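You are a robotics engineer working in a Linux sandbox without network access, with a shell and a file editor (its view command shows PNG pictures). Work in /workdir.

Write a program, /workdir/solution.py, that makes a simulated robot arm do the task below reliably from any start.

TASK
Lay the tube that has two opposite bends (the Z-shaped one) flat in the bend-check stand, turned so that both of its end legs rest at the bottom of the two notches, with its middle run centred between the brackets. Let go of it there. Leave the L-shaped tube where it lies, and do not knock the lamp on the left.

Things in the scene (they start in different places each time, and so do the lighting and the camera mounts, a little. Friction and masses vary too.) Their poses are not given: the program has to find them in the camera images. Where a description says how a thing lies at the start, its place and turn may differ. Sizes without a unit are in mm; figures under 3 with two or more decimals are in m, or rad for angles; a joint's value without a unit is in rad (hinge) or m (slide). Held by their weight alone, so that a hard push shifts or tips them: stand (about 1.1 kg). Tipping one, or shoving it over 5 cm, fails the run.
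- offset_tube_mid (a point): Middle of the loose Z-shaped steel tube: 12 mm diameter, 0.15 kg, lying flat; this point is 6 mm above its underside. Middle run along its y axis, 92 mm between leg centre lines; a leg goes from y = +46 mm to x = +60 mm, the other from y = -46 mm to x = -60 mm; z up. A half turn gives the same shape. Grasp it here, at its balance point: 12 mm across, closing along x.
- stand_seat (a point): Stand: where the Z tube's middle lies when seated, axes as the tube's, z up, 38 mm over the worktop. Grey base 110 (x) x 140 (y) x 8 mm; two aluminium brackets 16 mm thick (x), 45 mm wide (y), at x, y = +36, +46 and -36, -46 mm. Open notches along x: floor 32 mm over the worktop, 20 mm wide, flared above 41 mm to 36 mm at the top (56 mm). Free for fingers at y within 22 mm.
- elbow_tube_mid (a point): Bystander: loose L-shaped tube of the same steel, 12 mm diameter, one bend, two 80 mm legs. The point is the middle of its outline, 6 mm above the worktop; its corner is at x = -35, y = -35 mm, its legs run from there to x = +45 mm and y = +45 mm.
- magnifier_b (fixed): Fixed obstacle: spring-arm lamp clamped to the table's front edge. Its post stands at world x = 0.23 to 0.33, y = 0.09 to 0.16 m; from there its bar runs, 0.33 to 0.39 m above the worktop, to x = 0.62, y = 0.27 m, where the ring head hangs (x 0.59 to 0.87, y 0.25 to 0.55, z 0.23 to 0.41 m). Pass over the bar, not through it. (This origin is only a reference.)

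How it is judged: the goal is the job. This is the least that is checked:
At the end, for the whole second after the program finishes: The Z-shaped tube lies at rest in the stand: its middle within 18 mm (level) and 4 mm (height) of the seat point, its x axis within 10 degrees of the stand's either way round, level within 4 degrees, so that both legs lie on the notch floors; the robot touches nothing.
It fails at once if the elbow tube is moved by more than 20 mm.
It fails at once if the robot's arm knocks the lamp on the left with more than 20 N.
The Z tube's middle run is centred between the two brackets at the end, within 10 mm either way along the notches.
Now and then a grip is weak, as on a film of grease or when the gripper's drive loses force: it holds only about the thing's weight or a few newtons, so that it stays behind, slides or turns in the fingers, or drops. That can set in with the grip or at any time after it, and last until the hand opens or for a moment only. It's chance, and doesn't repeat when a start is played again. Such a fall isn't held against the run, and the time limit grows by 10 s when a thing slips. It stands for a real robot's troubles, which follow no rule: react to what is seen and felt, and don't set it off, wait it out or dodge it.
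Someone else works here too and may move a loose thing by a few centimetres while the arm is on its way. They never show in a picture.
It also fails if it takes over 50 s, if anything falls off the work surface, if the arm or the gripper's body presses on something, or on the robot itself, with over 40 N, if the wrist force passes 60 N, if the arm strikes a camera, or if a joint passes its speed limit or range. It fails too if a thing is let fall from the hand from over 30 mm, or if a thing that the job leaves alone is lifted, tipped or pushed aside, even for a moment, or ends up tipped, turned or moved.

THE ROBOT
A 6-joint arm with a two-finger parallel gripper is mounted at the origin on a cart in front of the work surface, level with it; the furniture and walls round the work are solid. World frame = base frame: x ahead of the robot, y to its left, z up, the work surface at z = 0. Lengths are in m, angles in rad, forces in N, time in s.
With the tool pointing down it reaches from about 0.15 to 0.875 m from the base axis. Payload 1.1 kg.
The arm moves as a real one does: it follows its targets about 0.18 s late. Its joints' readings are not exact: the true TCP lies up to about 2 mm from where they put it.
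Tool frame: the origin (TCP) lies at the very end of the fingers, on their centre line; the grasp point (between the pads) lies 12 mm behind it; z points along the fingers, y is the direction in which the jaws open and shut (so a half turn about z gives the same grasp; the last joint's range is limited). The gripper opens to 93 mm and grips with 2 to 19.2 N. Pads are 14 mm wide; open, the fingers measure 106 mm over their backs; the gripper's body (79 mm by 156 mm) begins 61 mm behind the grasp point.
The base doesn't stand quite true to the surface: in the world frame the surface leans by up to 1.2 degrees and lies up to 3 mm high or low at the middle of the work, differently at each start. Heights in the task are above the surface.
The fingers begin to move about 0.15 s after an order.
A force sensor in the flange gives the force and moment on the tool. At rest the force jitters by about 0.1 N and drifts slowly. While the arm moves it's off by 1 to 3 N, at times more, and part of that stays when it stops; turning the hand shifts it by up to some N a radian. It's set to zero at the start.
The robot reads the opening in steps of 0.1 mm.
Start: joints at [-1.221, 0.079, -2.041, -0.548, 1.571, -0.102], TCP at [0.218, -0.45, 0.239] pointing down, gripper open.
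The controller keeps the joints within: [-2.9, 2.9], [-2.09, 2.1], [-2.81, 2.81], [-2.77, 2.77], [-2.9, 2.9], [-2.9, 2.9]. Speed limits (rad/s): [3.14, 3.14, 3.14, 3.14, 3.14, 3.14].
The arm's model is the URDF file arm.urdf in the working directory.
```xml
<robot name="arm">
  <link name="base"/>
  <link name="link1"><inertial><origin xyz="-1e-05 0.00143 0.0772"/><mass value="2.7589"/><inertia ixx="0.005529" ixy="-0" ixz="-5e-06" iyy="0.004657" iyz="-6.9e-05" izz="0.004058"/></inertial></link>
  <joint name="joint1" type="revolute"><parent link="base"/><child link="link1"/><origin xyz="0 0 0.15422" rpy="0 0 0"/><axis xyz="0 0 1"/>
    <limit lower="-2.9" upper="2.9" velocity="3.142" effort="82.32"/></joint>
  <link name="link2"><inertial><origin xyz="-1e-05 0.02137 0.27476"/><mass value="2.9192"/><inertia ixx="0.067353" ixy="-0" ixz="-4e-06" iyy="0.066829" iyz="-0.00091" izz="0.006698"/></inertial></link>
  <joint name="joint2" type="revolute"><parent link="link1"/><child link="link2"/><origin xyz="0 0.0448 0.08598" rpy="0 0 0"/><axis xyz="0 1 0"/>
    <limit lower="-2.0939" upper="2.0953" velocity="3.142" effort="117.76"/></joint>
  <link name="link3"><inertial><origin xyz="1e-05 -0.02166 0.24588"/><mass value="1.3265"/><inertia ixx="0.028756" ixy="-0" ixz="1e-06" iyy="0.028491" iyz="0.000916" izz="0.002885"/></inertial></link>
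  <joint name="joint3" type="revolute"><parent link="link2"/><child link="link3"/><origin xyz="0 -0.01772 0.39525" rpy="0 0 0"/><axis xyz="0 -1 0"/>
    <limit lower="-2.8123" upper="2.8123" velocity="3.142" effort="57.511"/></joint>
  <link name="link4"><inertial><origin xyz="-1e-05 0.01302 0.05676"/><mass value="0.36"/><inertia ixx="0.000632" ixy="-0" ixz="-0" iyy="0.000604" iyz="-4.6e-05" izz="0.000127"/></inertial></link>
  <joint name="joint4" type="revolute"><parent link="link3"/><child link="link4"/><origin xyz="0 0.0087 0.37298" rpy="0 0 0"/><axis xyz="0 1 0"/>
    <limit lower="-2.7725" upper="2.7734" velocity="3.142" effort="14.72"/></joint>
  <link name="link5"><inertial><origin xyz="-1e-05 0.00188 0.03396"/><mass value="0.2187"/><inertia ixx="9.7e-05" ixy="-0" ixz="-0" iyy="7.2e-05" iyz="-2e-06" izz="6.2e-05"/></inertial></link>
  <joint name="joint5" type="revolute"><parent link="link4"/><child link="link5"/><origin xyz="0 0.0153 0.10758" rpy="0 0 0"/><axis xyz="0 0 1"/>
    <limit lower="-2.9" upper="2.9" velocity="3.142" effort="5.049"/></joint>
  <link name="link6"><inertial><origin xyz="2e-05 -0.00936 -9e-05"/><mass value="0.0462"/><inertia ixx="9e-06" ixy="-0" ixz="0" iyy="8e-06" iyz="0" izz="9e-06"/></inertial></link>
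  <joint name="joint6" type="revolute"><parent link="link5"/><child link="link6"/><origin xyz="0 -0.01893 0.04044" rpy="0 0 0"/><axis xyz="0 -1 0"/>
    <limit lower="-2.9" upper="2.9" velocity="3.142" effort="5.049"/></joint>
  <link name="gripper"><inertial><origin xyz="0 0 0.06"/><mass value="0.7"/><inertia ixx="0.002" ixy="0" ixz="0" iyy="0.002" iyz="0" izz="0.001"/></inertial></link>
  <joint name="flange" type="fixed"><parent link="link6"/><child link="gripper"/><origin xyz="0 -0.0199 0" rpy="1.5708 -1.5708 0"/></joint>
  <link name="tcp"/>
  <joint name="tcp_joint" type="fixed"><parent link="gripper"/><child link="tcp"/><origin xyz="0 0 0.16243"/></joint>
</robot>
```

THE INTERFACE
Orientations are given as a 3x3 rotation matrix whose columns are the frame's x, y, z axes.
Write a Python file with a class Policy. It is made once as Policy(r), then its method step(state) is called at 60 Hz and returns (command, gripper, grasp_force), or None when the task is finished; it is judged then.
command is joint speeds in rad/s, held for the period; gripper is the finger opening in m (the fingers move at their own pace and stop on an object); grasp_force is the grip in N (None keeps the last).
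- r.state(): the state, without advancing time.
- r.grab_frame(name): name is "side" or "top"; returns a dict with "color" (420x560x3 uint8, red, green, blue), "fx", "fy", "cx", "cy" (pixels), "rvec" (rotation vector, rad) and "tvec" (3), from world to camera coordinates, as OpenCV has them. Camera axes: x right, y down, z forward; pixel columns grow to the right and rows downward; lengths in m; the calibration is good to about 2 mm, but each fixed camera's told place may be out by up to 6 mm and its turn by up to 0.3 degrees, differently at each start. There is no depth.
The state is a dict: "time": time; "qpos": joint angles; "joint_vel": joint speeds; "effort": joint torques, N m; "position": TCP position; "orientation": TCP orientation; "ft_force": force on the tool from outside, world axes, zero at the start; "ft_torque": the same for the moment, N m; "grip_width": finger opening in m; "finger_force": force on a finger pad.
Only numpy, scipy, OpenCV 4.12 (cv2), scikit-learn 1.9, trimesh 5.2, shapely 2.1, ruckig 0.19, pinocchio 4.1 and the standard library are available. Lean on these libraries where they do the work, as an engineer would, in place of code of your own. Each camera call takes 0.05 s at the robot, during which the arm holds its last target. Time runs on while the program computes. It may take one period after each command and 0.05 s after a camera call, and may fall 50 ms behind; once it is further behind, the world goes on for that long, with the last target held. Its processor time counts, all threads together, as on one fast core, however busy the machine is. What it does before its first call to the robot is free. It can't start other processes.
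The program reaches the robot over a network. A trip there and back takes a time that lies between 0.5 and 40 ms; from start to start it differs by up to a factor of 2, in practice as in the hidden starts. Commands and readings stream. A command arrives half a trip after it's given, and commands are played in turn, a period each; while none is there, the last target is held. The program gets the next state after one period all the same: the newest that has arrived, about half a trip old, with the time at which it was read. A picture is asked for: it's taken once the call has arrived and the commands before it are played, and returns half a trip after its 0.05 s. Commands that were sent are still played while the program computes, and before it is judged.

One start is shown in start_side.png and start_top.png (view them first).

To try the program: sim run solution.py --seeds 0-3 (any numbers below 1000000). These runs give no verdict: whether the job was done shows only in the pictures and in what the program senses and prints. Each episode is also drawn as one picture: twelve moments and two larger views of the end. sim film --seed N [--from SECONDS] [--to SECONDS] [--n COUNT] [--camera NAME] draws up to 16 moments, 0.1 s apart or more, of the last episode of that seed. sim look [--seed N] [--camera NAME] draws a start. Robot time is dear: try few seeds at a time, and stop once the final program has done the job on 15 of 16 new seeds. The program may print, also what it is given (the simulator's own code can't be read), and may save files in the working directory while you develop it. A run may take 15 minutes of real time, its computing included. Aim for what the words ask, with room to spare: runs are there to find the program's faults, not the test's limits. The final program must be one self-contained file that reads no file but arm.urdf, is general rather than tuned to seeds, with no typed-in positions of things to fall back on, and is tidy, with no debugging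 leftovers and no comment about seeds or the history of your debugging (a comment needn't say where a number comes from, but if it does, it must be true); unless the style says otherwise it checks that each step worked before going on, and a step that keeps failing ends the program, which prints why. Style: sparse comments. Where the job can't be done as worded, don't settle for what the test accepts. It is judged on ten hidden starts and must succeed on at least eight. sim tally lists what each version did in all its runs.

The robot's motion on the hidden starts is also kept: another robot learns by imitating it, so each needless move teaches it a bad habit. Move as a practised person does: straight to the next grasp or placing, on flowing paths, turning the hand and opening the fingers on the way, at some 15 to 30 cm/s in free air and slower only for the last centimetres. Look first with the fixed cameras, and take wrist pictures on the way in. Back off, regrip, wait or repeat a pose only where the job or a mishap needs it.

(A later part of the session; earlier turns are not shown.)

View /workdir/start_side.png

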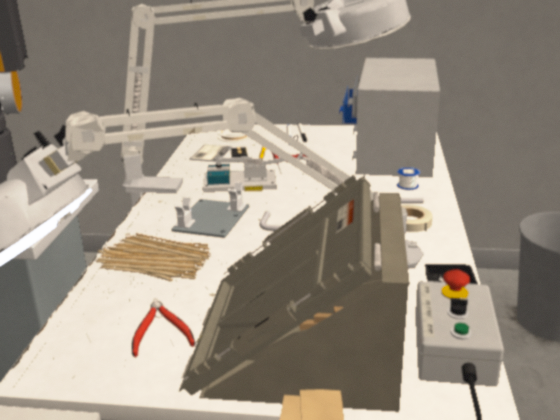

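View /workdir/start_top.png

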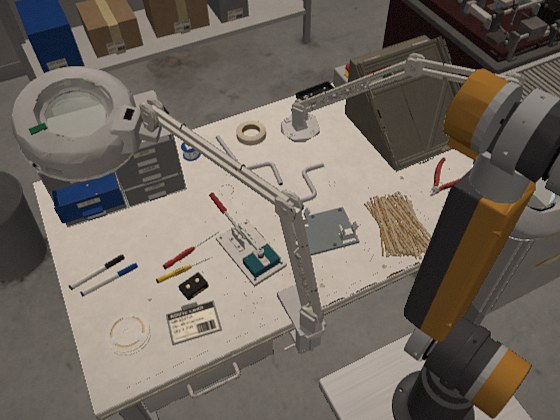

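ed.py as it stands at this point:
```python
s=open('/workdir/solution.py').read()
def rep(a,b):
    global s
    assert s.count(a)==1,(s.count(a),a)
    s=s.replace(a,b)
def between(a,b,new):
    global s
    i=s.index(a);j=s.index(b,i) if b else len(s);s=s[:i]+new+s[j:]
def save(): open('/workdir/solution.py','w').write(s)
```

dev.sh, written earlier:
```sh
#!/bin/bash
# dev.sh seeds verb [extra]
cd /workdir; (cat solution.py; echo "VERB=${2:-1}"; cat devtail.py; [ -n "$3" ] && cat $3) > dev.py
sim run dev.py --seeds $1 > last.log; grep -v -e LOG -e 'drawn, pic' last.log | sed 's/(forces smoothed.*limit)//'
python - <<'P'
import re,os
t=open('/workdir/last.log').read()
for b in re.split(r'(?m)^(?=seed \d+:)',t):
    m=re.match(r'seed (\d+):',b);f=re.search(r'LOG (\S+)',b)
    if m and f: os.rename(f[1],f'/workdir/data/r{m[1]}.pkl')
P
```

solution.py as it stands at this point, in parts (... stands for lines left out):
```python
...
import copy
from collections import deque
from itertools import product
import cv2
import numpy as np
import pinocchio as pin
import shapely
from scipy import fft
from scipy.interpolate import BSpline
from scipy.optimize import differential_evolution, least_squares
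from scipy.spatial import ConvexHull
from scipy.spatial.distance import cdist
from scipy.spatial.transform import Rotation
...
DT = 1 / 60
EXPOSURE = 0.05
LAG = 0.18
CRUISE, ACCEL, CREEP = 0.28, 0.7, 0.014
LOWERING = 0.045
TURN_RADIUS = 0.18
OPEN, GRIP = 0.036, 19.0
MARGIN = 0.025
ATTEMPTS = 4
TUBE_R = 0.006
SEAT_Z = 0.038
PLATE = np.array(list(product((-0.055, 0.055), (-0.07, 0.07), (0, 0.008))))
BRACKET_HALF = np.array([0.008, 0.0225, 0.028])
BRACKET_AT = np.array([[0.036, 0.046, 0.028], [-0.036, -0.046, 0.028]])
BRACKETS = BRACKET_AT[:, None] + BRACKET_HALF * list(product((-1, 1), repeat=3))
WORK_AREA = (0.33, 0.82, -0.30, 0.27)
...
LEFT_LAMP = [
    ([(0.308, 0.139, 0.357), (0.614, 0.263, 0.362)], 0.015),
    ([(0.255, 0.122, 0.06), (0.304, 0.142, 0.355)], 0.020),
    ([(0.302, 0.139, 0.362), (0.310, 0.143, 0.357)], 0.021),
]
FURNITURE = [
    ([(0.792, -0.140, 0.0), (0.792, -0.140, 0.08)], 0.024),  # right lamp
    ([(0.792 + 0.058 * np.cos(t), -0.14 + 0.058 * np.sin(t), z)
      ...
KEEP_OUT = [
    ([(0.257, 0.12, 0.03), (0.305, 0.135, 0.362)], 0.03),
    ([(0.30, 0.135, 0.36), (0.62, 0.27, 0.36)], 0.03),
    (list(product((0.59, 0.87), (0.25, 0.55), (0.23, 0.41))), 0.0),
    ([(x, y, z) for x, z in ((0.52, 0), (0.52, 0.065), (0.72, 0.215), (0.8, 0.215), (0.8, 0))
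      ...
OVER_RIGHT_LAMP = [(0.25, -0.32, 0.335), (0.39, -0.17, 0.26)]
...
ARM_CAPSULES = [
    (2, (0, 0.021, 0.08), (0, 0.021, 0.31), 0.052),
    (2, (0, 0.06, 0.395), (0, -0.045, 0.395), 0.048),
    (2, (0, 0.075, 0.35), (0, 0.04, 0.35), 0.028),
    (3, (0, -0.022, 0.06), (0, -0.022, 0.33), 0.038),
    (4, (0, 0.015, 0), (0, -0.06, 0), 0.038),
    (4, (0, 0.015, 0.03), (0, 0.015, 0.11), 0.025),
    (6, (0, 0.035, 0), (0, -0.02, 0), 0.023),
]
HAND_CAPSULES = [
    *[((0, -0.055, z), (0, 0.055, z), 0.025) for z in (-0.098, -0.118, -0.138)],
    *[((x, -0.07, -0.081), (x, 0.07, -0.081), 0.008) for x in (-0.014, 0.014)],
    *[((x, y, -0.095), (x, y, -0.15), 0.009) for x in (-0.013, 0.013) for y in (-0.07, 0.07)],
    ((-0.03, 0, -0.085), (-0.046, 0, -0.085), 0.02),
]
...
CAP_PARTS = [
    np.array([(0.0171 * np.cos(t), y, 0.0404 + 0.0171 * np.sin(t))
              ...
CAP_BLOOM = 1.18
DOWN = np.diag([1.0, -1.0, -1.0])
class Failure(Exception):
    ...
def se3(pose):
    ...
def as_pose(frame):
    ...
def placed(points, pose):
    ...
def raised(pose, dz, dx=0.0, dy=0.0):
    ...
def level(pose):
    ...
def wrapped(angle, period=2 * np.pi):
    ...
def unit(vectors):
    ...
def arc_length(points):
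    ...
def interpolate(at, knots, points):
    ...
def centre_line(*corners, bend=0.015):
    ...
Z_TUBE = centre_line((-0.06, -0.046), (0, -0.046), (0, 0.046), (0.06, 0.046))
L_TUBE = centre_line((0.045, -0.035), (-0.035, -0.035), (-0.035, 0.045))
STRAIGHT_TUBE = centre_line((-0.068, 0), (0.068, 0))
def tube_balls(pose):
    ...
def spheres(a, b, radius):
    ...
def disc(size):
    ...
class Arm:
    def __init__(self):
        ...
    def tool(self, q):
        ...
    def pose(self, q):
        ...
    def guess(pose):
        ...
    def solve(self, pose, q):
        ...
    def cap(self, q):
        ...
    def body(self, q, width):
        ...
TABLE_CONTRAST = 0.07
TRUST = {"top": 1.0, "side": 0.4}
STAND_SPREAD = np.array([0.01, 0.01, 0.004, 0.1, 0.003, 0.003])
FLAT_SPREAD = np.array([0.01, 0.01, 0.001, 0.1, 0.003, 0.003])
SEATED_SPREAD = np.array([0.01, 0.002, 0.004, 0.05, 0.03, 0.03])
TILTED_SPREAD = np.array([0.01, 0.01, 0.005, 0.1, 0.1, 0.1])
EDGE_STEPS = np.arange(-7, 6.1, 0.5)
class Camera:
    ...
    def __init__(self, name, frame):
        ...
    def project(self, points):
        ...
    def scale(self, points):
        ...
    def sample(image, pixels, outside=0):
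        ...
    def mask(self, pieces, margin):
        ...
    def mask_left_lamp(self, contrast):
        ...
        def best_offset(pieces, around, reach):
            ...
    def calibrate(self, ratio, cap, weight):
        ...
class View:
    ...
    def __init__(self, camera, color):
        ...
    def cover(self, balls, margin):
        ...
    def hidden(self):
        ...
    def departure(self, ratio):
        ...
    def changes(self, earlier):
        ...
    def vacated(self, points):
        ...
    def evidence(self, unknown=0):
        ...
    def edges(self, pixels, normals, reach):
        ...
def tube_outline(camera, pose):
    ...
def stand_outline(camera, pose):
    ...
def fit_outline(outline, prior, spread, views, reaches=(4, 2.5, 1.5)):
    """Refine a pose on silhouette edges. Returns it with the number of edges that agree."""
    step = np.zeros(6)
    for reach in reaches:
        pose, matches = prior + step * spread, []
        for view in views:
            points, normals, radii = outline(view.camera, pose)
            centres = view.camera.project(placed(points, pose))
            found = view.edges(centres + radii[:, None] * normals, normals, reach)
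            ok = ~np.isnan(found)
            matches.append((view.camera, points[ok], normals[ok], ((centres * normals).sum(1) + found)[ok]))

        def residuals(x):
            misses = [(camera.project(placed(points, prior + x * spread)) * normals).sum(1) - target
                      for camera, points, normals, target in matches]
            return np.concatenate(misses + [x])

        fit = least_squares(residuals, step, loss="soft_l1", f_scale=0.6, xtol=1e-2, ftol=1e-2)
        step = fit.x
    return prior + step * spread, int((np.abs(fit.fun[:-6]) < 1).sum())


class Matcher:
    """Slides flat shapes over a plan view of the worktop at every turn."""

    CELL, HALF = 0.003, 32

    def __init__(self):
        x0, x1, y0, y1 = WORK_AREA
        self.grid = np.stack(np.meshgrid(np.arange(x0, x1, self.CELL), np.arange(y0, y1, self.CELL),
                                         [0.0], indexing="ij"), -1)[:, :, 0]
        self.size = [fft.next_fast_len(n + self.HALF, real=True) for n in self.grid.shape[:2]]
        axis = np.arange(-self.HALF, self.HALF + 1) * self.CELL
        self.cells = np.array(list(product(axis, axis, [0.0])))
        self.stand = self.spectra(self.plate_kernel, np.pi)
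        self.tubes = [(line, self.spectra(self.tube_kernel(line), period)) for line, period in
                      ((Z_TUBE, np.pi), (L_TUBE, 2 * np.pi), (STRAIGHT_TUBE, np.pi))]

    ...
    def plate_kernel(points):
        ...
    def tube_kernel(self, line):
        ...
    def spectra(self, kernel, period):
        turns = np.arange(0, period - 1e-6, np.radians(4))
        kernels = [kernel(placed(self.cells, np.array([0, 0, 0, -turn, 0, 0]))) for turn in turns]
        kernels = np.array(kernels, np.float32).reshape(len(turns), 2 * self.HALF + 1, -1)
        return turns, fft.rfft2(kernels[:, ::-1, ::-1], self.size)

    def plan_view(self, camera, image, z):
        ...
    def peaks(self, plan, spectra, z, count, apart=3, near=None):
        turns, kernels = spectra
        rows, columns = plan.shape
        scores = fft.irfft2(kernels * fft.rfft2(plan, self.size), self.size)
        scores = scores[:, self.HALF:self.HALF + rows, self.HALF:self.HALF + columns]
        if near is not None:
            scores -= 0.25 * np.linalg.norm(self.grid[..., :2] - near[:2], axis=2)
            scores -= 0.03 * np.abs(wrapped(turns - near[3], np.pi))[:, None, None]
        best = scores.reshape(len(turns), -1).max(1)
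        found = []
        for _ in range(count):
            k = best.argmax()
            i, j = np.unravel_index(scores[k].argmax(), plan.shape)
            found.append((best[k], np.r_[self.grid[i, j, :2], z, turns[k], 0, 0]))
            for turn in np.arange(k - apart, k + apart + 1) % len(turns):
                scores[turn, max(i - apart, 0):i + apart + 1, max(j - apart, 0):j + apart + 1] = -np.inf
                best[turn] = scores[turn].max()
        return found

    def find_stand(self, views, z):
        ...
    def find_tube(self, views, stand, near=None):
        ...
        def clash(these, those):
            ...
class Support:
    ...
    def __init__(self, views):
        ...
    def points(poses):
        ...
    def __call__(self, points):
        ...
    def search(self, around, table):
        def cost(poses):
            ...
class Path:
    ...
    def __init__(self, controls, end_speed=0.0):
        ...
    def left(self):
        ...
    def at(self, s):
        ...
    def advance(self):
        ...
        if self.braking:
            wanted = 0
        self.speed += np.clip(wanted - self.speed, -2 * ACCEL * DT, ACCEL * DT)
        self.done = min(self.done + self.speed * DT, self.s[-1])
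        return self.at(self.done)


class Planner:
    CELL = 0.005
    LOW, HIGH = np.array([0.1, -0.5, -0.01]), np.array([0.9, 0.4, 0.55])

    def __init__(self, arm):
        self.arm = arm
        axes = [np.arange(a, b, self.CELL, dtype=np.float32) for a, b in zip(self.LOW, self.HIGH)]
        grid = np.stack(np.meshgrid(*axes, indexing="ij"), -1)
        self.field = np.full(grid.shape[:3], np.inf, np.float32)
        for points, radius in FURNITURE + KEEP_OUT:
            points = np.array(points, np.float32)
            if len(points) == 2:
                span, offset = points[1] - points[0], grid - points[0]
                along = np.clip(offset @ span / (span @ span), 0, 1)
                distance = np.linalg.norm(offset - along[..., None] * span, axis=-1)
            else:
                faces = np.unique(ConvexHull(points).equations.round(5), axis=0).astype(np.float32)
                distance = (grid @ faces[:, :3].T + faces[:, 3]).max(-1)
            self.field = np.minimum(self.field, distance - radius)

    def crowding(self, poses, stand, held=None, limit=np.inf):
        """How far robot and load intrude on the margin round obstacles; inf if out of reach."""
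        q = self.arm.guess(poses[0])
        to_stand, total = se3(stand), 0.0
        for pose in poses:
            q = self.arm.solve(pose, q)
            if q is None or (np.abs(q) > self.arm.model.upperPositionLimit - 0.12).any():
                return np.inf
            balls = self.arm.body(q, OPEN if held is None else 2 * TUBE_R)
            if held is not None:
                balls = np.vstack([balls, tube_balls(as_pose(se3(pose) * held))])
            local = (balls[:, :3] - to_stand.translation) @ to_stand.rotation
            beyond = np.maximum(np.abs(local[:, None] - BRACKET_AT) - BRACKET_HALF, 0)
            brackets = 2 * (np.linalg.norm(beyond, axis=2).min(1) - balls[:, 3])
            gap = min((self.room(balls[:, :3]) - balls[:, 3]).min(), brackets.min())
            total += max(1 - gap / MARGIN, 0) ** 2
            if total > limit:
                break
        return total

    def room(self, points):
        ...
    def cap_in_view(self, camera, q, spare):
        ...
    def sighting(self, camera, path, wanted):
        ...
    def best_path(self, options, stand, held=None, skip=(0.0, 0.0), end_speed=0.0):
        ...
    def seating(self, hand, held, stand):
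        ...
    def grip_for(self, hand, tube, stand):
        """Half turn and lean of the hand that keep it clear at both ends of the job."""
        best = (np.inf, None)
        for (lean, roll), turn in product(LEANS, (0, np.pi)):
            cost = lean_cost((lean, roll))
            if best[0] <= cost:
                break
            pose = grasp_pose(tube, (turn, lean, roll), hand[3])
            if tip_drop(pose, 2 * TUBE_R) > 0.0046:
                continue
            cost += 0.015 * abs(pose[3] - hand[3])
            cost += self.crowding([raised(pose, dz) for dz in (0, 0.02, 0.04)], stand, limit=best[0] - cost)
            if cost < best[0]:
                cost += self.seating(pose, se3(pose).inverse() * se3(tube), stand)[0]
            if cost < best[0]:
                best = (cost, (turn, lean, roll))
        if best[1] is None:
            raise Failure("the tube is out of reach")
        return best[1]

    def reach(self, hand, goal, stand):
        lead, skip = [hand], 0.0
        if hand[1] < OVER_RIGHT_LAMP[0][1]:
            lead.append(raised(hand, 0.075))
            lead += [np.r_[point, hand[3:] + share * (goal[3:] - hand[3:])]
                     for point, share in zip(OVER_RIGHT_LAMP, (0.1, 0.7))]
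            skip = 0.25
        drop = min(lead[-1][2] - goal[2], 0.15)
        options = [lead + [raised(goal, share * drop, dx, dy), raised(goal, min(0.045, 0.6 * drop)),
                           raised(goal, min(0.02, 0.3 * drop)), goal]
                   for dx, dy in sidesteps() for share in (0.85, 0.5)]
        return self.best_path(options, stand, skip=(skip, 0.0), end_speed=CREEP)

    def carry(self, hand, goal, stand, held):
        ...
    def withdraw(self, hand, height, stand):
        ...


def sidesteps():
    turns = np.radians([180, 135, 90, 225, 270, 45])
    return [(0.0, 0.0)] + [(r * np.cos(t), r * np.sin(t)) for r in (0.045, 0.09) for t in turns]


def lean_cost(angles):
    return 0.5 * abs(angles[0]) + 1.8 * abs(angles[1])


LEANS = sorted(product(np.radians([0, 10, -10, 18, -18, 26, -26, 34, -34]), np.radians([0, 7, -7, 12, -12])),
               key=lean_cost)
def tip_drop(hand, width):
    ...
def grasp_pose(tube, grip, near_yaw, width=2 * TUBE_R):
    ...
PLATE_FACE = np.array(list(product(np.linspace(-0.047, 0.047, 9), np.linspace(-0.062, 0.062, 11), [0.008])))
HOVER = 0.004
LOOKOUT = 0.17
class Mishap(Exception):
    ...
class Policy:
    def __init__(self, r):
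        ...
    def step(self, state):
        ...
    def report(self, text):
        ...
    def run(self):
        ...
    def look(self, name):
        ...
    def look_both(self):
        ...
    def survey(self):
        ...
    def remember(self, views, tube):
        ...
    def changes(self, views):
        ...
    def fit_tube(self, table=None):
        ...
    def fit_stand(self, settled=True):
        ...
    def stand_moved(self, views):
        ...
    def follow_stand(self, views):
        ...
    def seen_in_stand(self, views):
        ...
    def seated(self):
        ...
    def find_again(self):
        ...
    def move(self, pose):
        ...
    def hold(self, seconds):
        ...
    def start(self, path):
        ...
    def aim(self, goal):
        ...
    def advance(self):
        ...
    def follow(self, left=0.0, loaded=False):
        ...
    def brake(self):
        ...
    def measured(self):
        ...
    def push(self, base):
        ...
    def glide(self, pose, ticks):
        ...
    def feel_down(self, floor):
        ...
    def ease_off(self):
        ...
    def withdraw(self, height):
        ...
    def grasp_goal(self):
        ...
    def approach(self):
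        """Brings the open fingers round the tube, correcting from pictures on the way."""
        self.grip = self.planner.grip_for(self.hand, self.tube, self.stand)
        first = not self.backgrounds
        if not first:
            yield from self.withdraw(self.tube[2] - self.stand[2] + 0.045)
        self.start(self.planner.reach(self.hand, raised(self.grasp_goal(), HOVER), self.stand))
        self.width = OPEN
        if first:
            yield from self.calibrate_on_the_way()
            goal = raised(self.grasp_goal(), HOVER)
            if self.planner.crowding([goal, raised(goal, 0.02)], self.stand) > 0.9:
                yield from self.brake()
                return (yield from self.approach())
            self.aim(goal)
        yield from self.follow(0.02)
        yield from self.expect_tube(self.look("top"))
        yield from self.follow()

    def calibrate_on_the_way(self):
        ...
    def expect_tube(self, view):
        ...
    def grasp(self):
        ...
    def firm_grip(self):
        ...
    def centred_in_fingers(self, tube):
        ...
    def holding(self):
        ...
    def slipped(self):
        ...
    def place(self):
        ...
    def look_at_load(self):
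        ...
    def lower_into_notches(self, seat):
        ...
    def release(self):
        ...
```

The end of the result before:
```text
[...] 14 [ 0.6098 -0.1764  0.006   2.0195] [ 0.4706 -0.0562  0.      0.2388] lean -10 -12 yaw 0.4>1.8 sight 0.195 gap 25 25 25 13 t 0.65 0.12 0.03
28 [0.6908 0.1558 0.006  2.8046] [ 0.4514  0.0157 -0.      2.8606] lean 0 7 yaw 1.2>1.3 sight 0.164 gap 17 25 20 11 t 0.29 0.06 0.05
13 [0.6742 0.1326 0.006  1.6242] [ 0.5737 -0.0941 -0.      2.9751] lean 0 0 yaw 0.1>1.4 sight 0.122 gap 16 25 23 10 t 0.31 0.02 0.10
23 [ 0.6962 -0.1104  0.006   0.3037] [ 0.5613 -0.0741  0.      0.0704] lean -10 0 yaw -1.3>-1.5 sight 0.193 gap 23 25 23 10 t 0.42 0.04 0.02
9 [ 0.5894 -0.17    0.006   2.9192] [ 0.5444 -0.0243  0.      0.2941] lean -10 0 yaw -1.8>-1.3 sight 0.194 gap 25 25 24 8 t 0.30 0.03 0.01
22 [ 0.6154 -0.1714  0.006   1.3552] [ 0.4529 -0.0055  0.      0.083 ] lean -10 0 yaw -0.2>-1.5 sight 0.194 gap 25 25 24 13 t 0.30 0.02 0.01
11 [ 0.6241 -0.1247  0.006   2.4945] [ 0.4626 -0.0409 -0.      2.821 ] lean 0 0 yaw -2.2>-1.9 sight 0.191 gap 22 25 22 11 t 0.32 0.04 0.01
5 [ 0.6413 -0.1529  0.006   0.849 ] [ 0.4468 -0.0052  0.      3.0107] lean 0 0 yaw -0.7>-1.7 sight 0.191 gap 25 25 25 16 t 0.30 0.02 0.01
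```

```bash
cd /workdir; python - <<'E'
from ed import *
between("        axes = [np.arange(a, b, self.CELL","    def crowding",'''        xs, ys, zs = (np.arange(a, b, self.CELL) for a, b in zip(self.LOW, self.HIGH))
        sheet = np.array(list(product([0.0], ys, zs)))
        self.field = np.full((len(xs), len(ys), len(zs)), np.inf, np.float32)
        for points, radius in FURNITURE + KEEP_OUT:
            distance = hull_distance(np.array(points, float))
            for x, layer in zip(xs, self.field):
                np.minimum(layer, distance(sheet + (x, 0, 0)).reshape(layer.shape) - radius, out=layer)

''')
rep('''class Planner:''','''def hull_distance(corners):
    """Distance to a segment, or a lower bound of the distance to a convex solid."""
    if len(corners) > 2:
        faces = np.unique(ConvexHull(corners).equations.round(5), axis=0)
        return lambda points: (faces[:, :3] @ points.T + faces[:, 3:]).max(0)
    start, span = corners[0], corners[1] - corners[0]

    def distance(points):
        along = np.clip((points - start) @ span / (span @ span), 0, 1)
        return np.linalg.norm(points - start - along[:, None] * span, axis=1)

    return distance


class Planner:''')
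rep("[raised(pose, dz) for dz in (0, 0.02, 0.04)]","[backed(pose, dz) for dz in (0, 0.02, 0.04)]")
rep('''[raised(goal, share * drop, dx, dy), raised(goal, min(0.045, 0.6 * drop)),
                           raised(goal, min(0.02, 0.3 * drop)), goal]''','''[raised(backed(goal, min(0.06, 0.6 * drop)), share * drop - min(0.06, 0.6 * drop), dx, dy),
                           backed(goal, min(0.045, 0.6 * drop)), backed(goal, min(0.02, 0.3 * drop)), goal]''')
rep("[goal, raised(goal, 0.02)]","[goal, backed(goal, 0.02)]")
rep('''def lean_cost''','''def backed(hand, dz):
    """The hand drawn up by dz along its fingers, as far as they lean along the tube."""
    return raised(hand, dz, *dz * np.tan(hand[4]) * np.array([np.cos(hand[3]), np.sin(hand[3])]))


def lean_cost''')
rep('''(STRAIGHT_TUBE, np.pi))]
''','''(STRAIGHT_TUBE, np.pi))]
''')
rep('''        rows, columns = plan.shape
        scores = fft.irfft2(kernels * fft.rfft2(plan, self.size), self.size)
        scores = scores[:, self.HALF:self.HALF + rows, self.HALF:self.HALF + columns]
''','''        rows, columns = plan.shape
        spectrum = fft.rfft2(plan.astype(np.float32), self.size)
        scores = self.scratch[:len(turns)]
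        for score, kernel in zip(scores, kernels):
            score[:] = fft.irfft2(kernel * spectrum, self.size)[self.HALF:, self.HALF:][:rows, :columns]
''')
rep('''        axis = np.arange(-self.HALF''','''        self.scratch = np.ones((self.TURNS, *self.grid.shape[:2]), np.float32)
        axis = np.arange(-self.HALF''')
rep("CELL, HALF = 0.003, 32","CELL, HALF, TURNS = 0.003, 32, 90")
rep("np.radians(4))","2 * np.pi / self.TURNS)")
save()
E
export OMP_NUM_THREADS=1; python off.py 2 30 14 28 13 23 9 22 11 5| grep -v '^  '; for s in 2 11 14 30; do ./dev.sh $s 0; done; ./dev.sh 15-22 0
```

```text
init 7.211962461471558
2 [0.6592 0.1849 0.006  0.1853] [ 0.5351 -0.0838 -0.      2.8824] lean 34 0 yaw -1.4>-1.8 sight 0.154 gap 13 6 9 12 t 0.43 0.28 0.15
30 [ 0.651  -0.2006  0.006   1.7191] [ 0.4142 -0.0053 -0.      0.0644] lean -18 -12 yaw 0.1>1.6 sight 0.193 gap 6 18 6 6 t 0.89 0.25 0.12
14 [ 0.6098 -0.1764  0.006   2.0195] [ 0.4706 -0.0562  0.      0.2388] lean -10 -12 yaw 0.4>1.8 sight 0.195 gap 25 25 23 13 t 0.58 0.16 0.04
28 [0.6908 0.1558 0.006  2.8046] [ 0.4514  0.0157 -0.      2.8606] lean 0 7 yaw 1.2>1.3 sight 0.164 gap 17 25 20 11 t 0.42 0.10 0.08
13 [0.6742 0.1326 0.006  1.6242] [ 0.5737 -0.0941 -0.      2.9751] lean 0 0 yaw 0.1>1.4 sight 0.122 gap 16 25 23 10 t 0.33 0.03 0.13
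23 [ 0.6962 -0.1104  0.006   0.3037] [ 0.5613 -0.0741  0.      0.0704] lean -10 0 yaw -1.3>-1.5 sight 0.193 gap 23 25 25 10 t 0.47 0.06 0.02
9 [ 0.5894 -0.17    0.006   2.9192] [ 0.5444 -0.0243  0.      0.2941] lean -10 0 yaw -1.8>-1.3 sight 0.194 gap 25 25 25 8 t 0.41 0.05 0.02
22 [ 0.6154 -0.1714  0.006   1.3552] [ 0.4529 -0.0055  0.      0.083 ] lean -10 0 yaw -0.2>-1.5 sight 0.194 gap 25 25 25 13 t 0.41 0.04 0.02
11 [ 0.6241 -0.1247  0.006   2.4945] [ 0.4626 -0.0409 -0.      2.821 ] lean 0 0 yaw -2.2>-1.9 sight 0.191 gap 22 25 22 11 t 0.44 0.07 0.02
5 [ 0.6413 -0.1529  0.006   0.849 ] [ 0.4468 -0.0052  0.      3.0107] lean 0 0 yaw -0.7>-1.7 sight 0.191 gap 25 25 25 16 t 0.35 0.03 0.02
seed 2: ran (10.82 s, 0.65 s of it while the program computed)
  peaks : {'wrist_N': 10.44, 'joint_speed': 0.21}; upsets: ['offset_tube was moved 19 mm at 3.4 s']
  printed:
    4.2 s: the tube has been moved
    final [-0.0551 -0.3019  0.0069 -2.6693  0.0001  0.0001] False
    above 0.0031 [0. 0.]
    final [-0.002   0.0004  0.0378 -0.0156  0.0068  0.0014] True
    9.3 s: the tube lies in the stand
1 run
seed 11: ran (9.22 s, 0.31 s of it while the program computed)
  peaks : {'wrist_N': 18.0, 'joint_speed': 0.4}
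  printed:
    above 0.0043 [0. 0.]
    final [-0.0017  0.0045  0.0377 -0.0349  0.0256  0.0129] True
    7.7 s: the tube lies in the stand
1 run
seed 14: ran (10.85 s, 0.53 s of it while the program computed)
  peaks : {'wrist_N': 15.17, 'joint_speed': 0.39}
  printed:
    above 0.0019 [0. 0.]
    final [ 0.0012 -0.0055  0.0397  0.0191 -0.0095 -0.0169] True
    9.4 s: the tube lies in the stand
1 run
seed 30: ran (12.11 s, 0.51 s of it while the program computed)
  peaks : {'wrist_N': 11.45, 'joint_speed': 0.4}
  printed:
    above -0.0017 [-0.      0.0002]
    final [ 0.0002 -0.0005  0.0368 -0.0162 -0.0588 -0.0078] True
    10.6 s: the tube lies in the stand
1 run
seed 15: ran (10.48 s, 0.9 s of it while the program computed)
  peaks : {'wrist_N': 15.16, 'joint_speed': 0.32}
  printed:
    above 0.0008 [0. 0.]
    final [-0.0006  0.0011  0.0374  0.0058  0.0047 -0.0053] True
    9.0 s: the tube lies in the stand
seed 16: ran (11.19 s, 1.17 s of it while the program computed)
  peaks : {'wrist_N': 18.21, 'joint_speed': 0.23}; upsets: ['offset_tube was moved 20 mm at 3.3 s']
  printed:
    4.4 s: the tube has been moved
    final [-0.1636 -0.1019  0.0012 -2.638  -0.0001  0.0004] False
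    above 0.0022 [0. 0.]
    final [-0.0015 -0.0008  0.0364 -0.0089 -0.0065  0.0164] True
    9.7 s: the tube lies in the stand
seed 17: ran (10.28 s, 1.45 s of it while the program computed)
  peaks : {'wrist_N': 19.03, 'joint_speed': 0.41}
  printed:
    above 0.0033 [0. 0.]
    final [ 0.0018  0.002   0.0368 -0.0173 -0.004   0.02  ] True
    8.7 s: the tube lies in the stand
seed 18: ran (11.47 s, 1.12 s of it while the program computed)
  peaks : {'wrist_N': 18.01, 'joint_speed': 0.34}; upsets: ['offset_tube was moved 35 mm at 3.3 s']
  printed:
    4.2 s: the tube has been moved
    final [-0.1979  0.0095  0.0091 -0.9235 -0.     -0.0003] False
    above 0.0010 [0. 0.]
    final [-0.002  -0.0026  0.0357 -0.0176  0.006  -0.0206] True
    10.1 s: the tube lies in the stand
seed 19: ran (10.32 s, 0.83 s of it while the program computed)
  peaks : {'wrist_N': 15.93, 'joint_speed': 0.32}
  printed:
    above 0.0015 [0. 0.]
    final [-0.0017 -0.0024  0.0358  0.0003  0.016   0.0067] True
    8.8 s: the tube lies in the stand
seed 20: ran (25.5 s, 1.72 s of it while the program computed)
  peaks : {'wrist_N': 18.68, 'joint_speed': 0.4}; upsets: ['offset_tube was moved 26 mm at 2.9 s']
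  printed:
    3.9 s: the tube has been moved
    final [ 0.2006 -0.0268  0.0061  1.2943  0.0001  0.0001] False
    above 0.0034 [0. 0.]
    final [ 0.0013 -0.0022  0.0381  0.0045 -0.0341 -0.084 ] False
    9.0 s: the tube is not seen seated
    final [ 0.0012  0.0003  0.0376 -0.0023 -0.0292 -0.0845] False
    final [ 0.0011  0.0005  0.0374  0.01   -0.0646 -0.1069] False
    above -0.0096 [0. 0.]
    final [ 0.0001 -0.0013  0.0376 -0.002  -0.0298 -0.0872] False
    16.1 s: the tube is not seen seated
    final [ 0.0001  0.0001  0.0374 -0.0032 -0.0355 -0.0867] False
    final [-0.      0.0003  0.0371  0.0047 -0.068  -0.1088] False
    above -0.0005 [0. 0.]
    final [ 0.0012 -0.0011  0.0376 -0.0002 -0.0301 -0.0831] False
    22.6 s: the tube is not seen seated
    final [ 0.001  -0.0002  0.0373 -0.0103 -0.0153 -0.0834] False
    final [ 0.0009 -0.0001  0.0371  0.0016 -0.0598 -0.1079] False
    Stopped: the tube is not in the stand after 4 attempts.
seed 21: ran (10.94 s, 1.13 s of it while the program computed)
  peaks : {'wrist_N': 15.42, 'joint_speed': 0.4}
  printed:
    above 0.0014 [-0.0008 -0.0028]
    final [ 0.001  -0.0021  0.0366 -0.0017 -0.0161  0.0131] True
    9.5 s: the tube lies in the stand
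seed 22: ran (9.97 s, 0.43 s of it while the program computed)
  peaks : {'wrist_N': 15.13, 'joint_speed': 0.45}
  printed:
    above 0.0035 [0. 0.]
    final [ 0.0021 -0.0005  0.0383  0.0021 -0.0141  0.0053] True
    8.5 s: the tube lies in the stand
8 run
```

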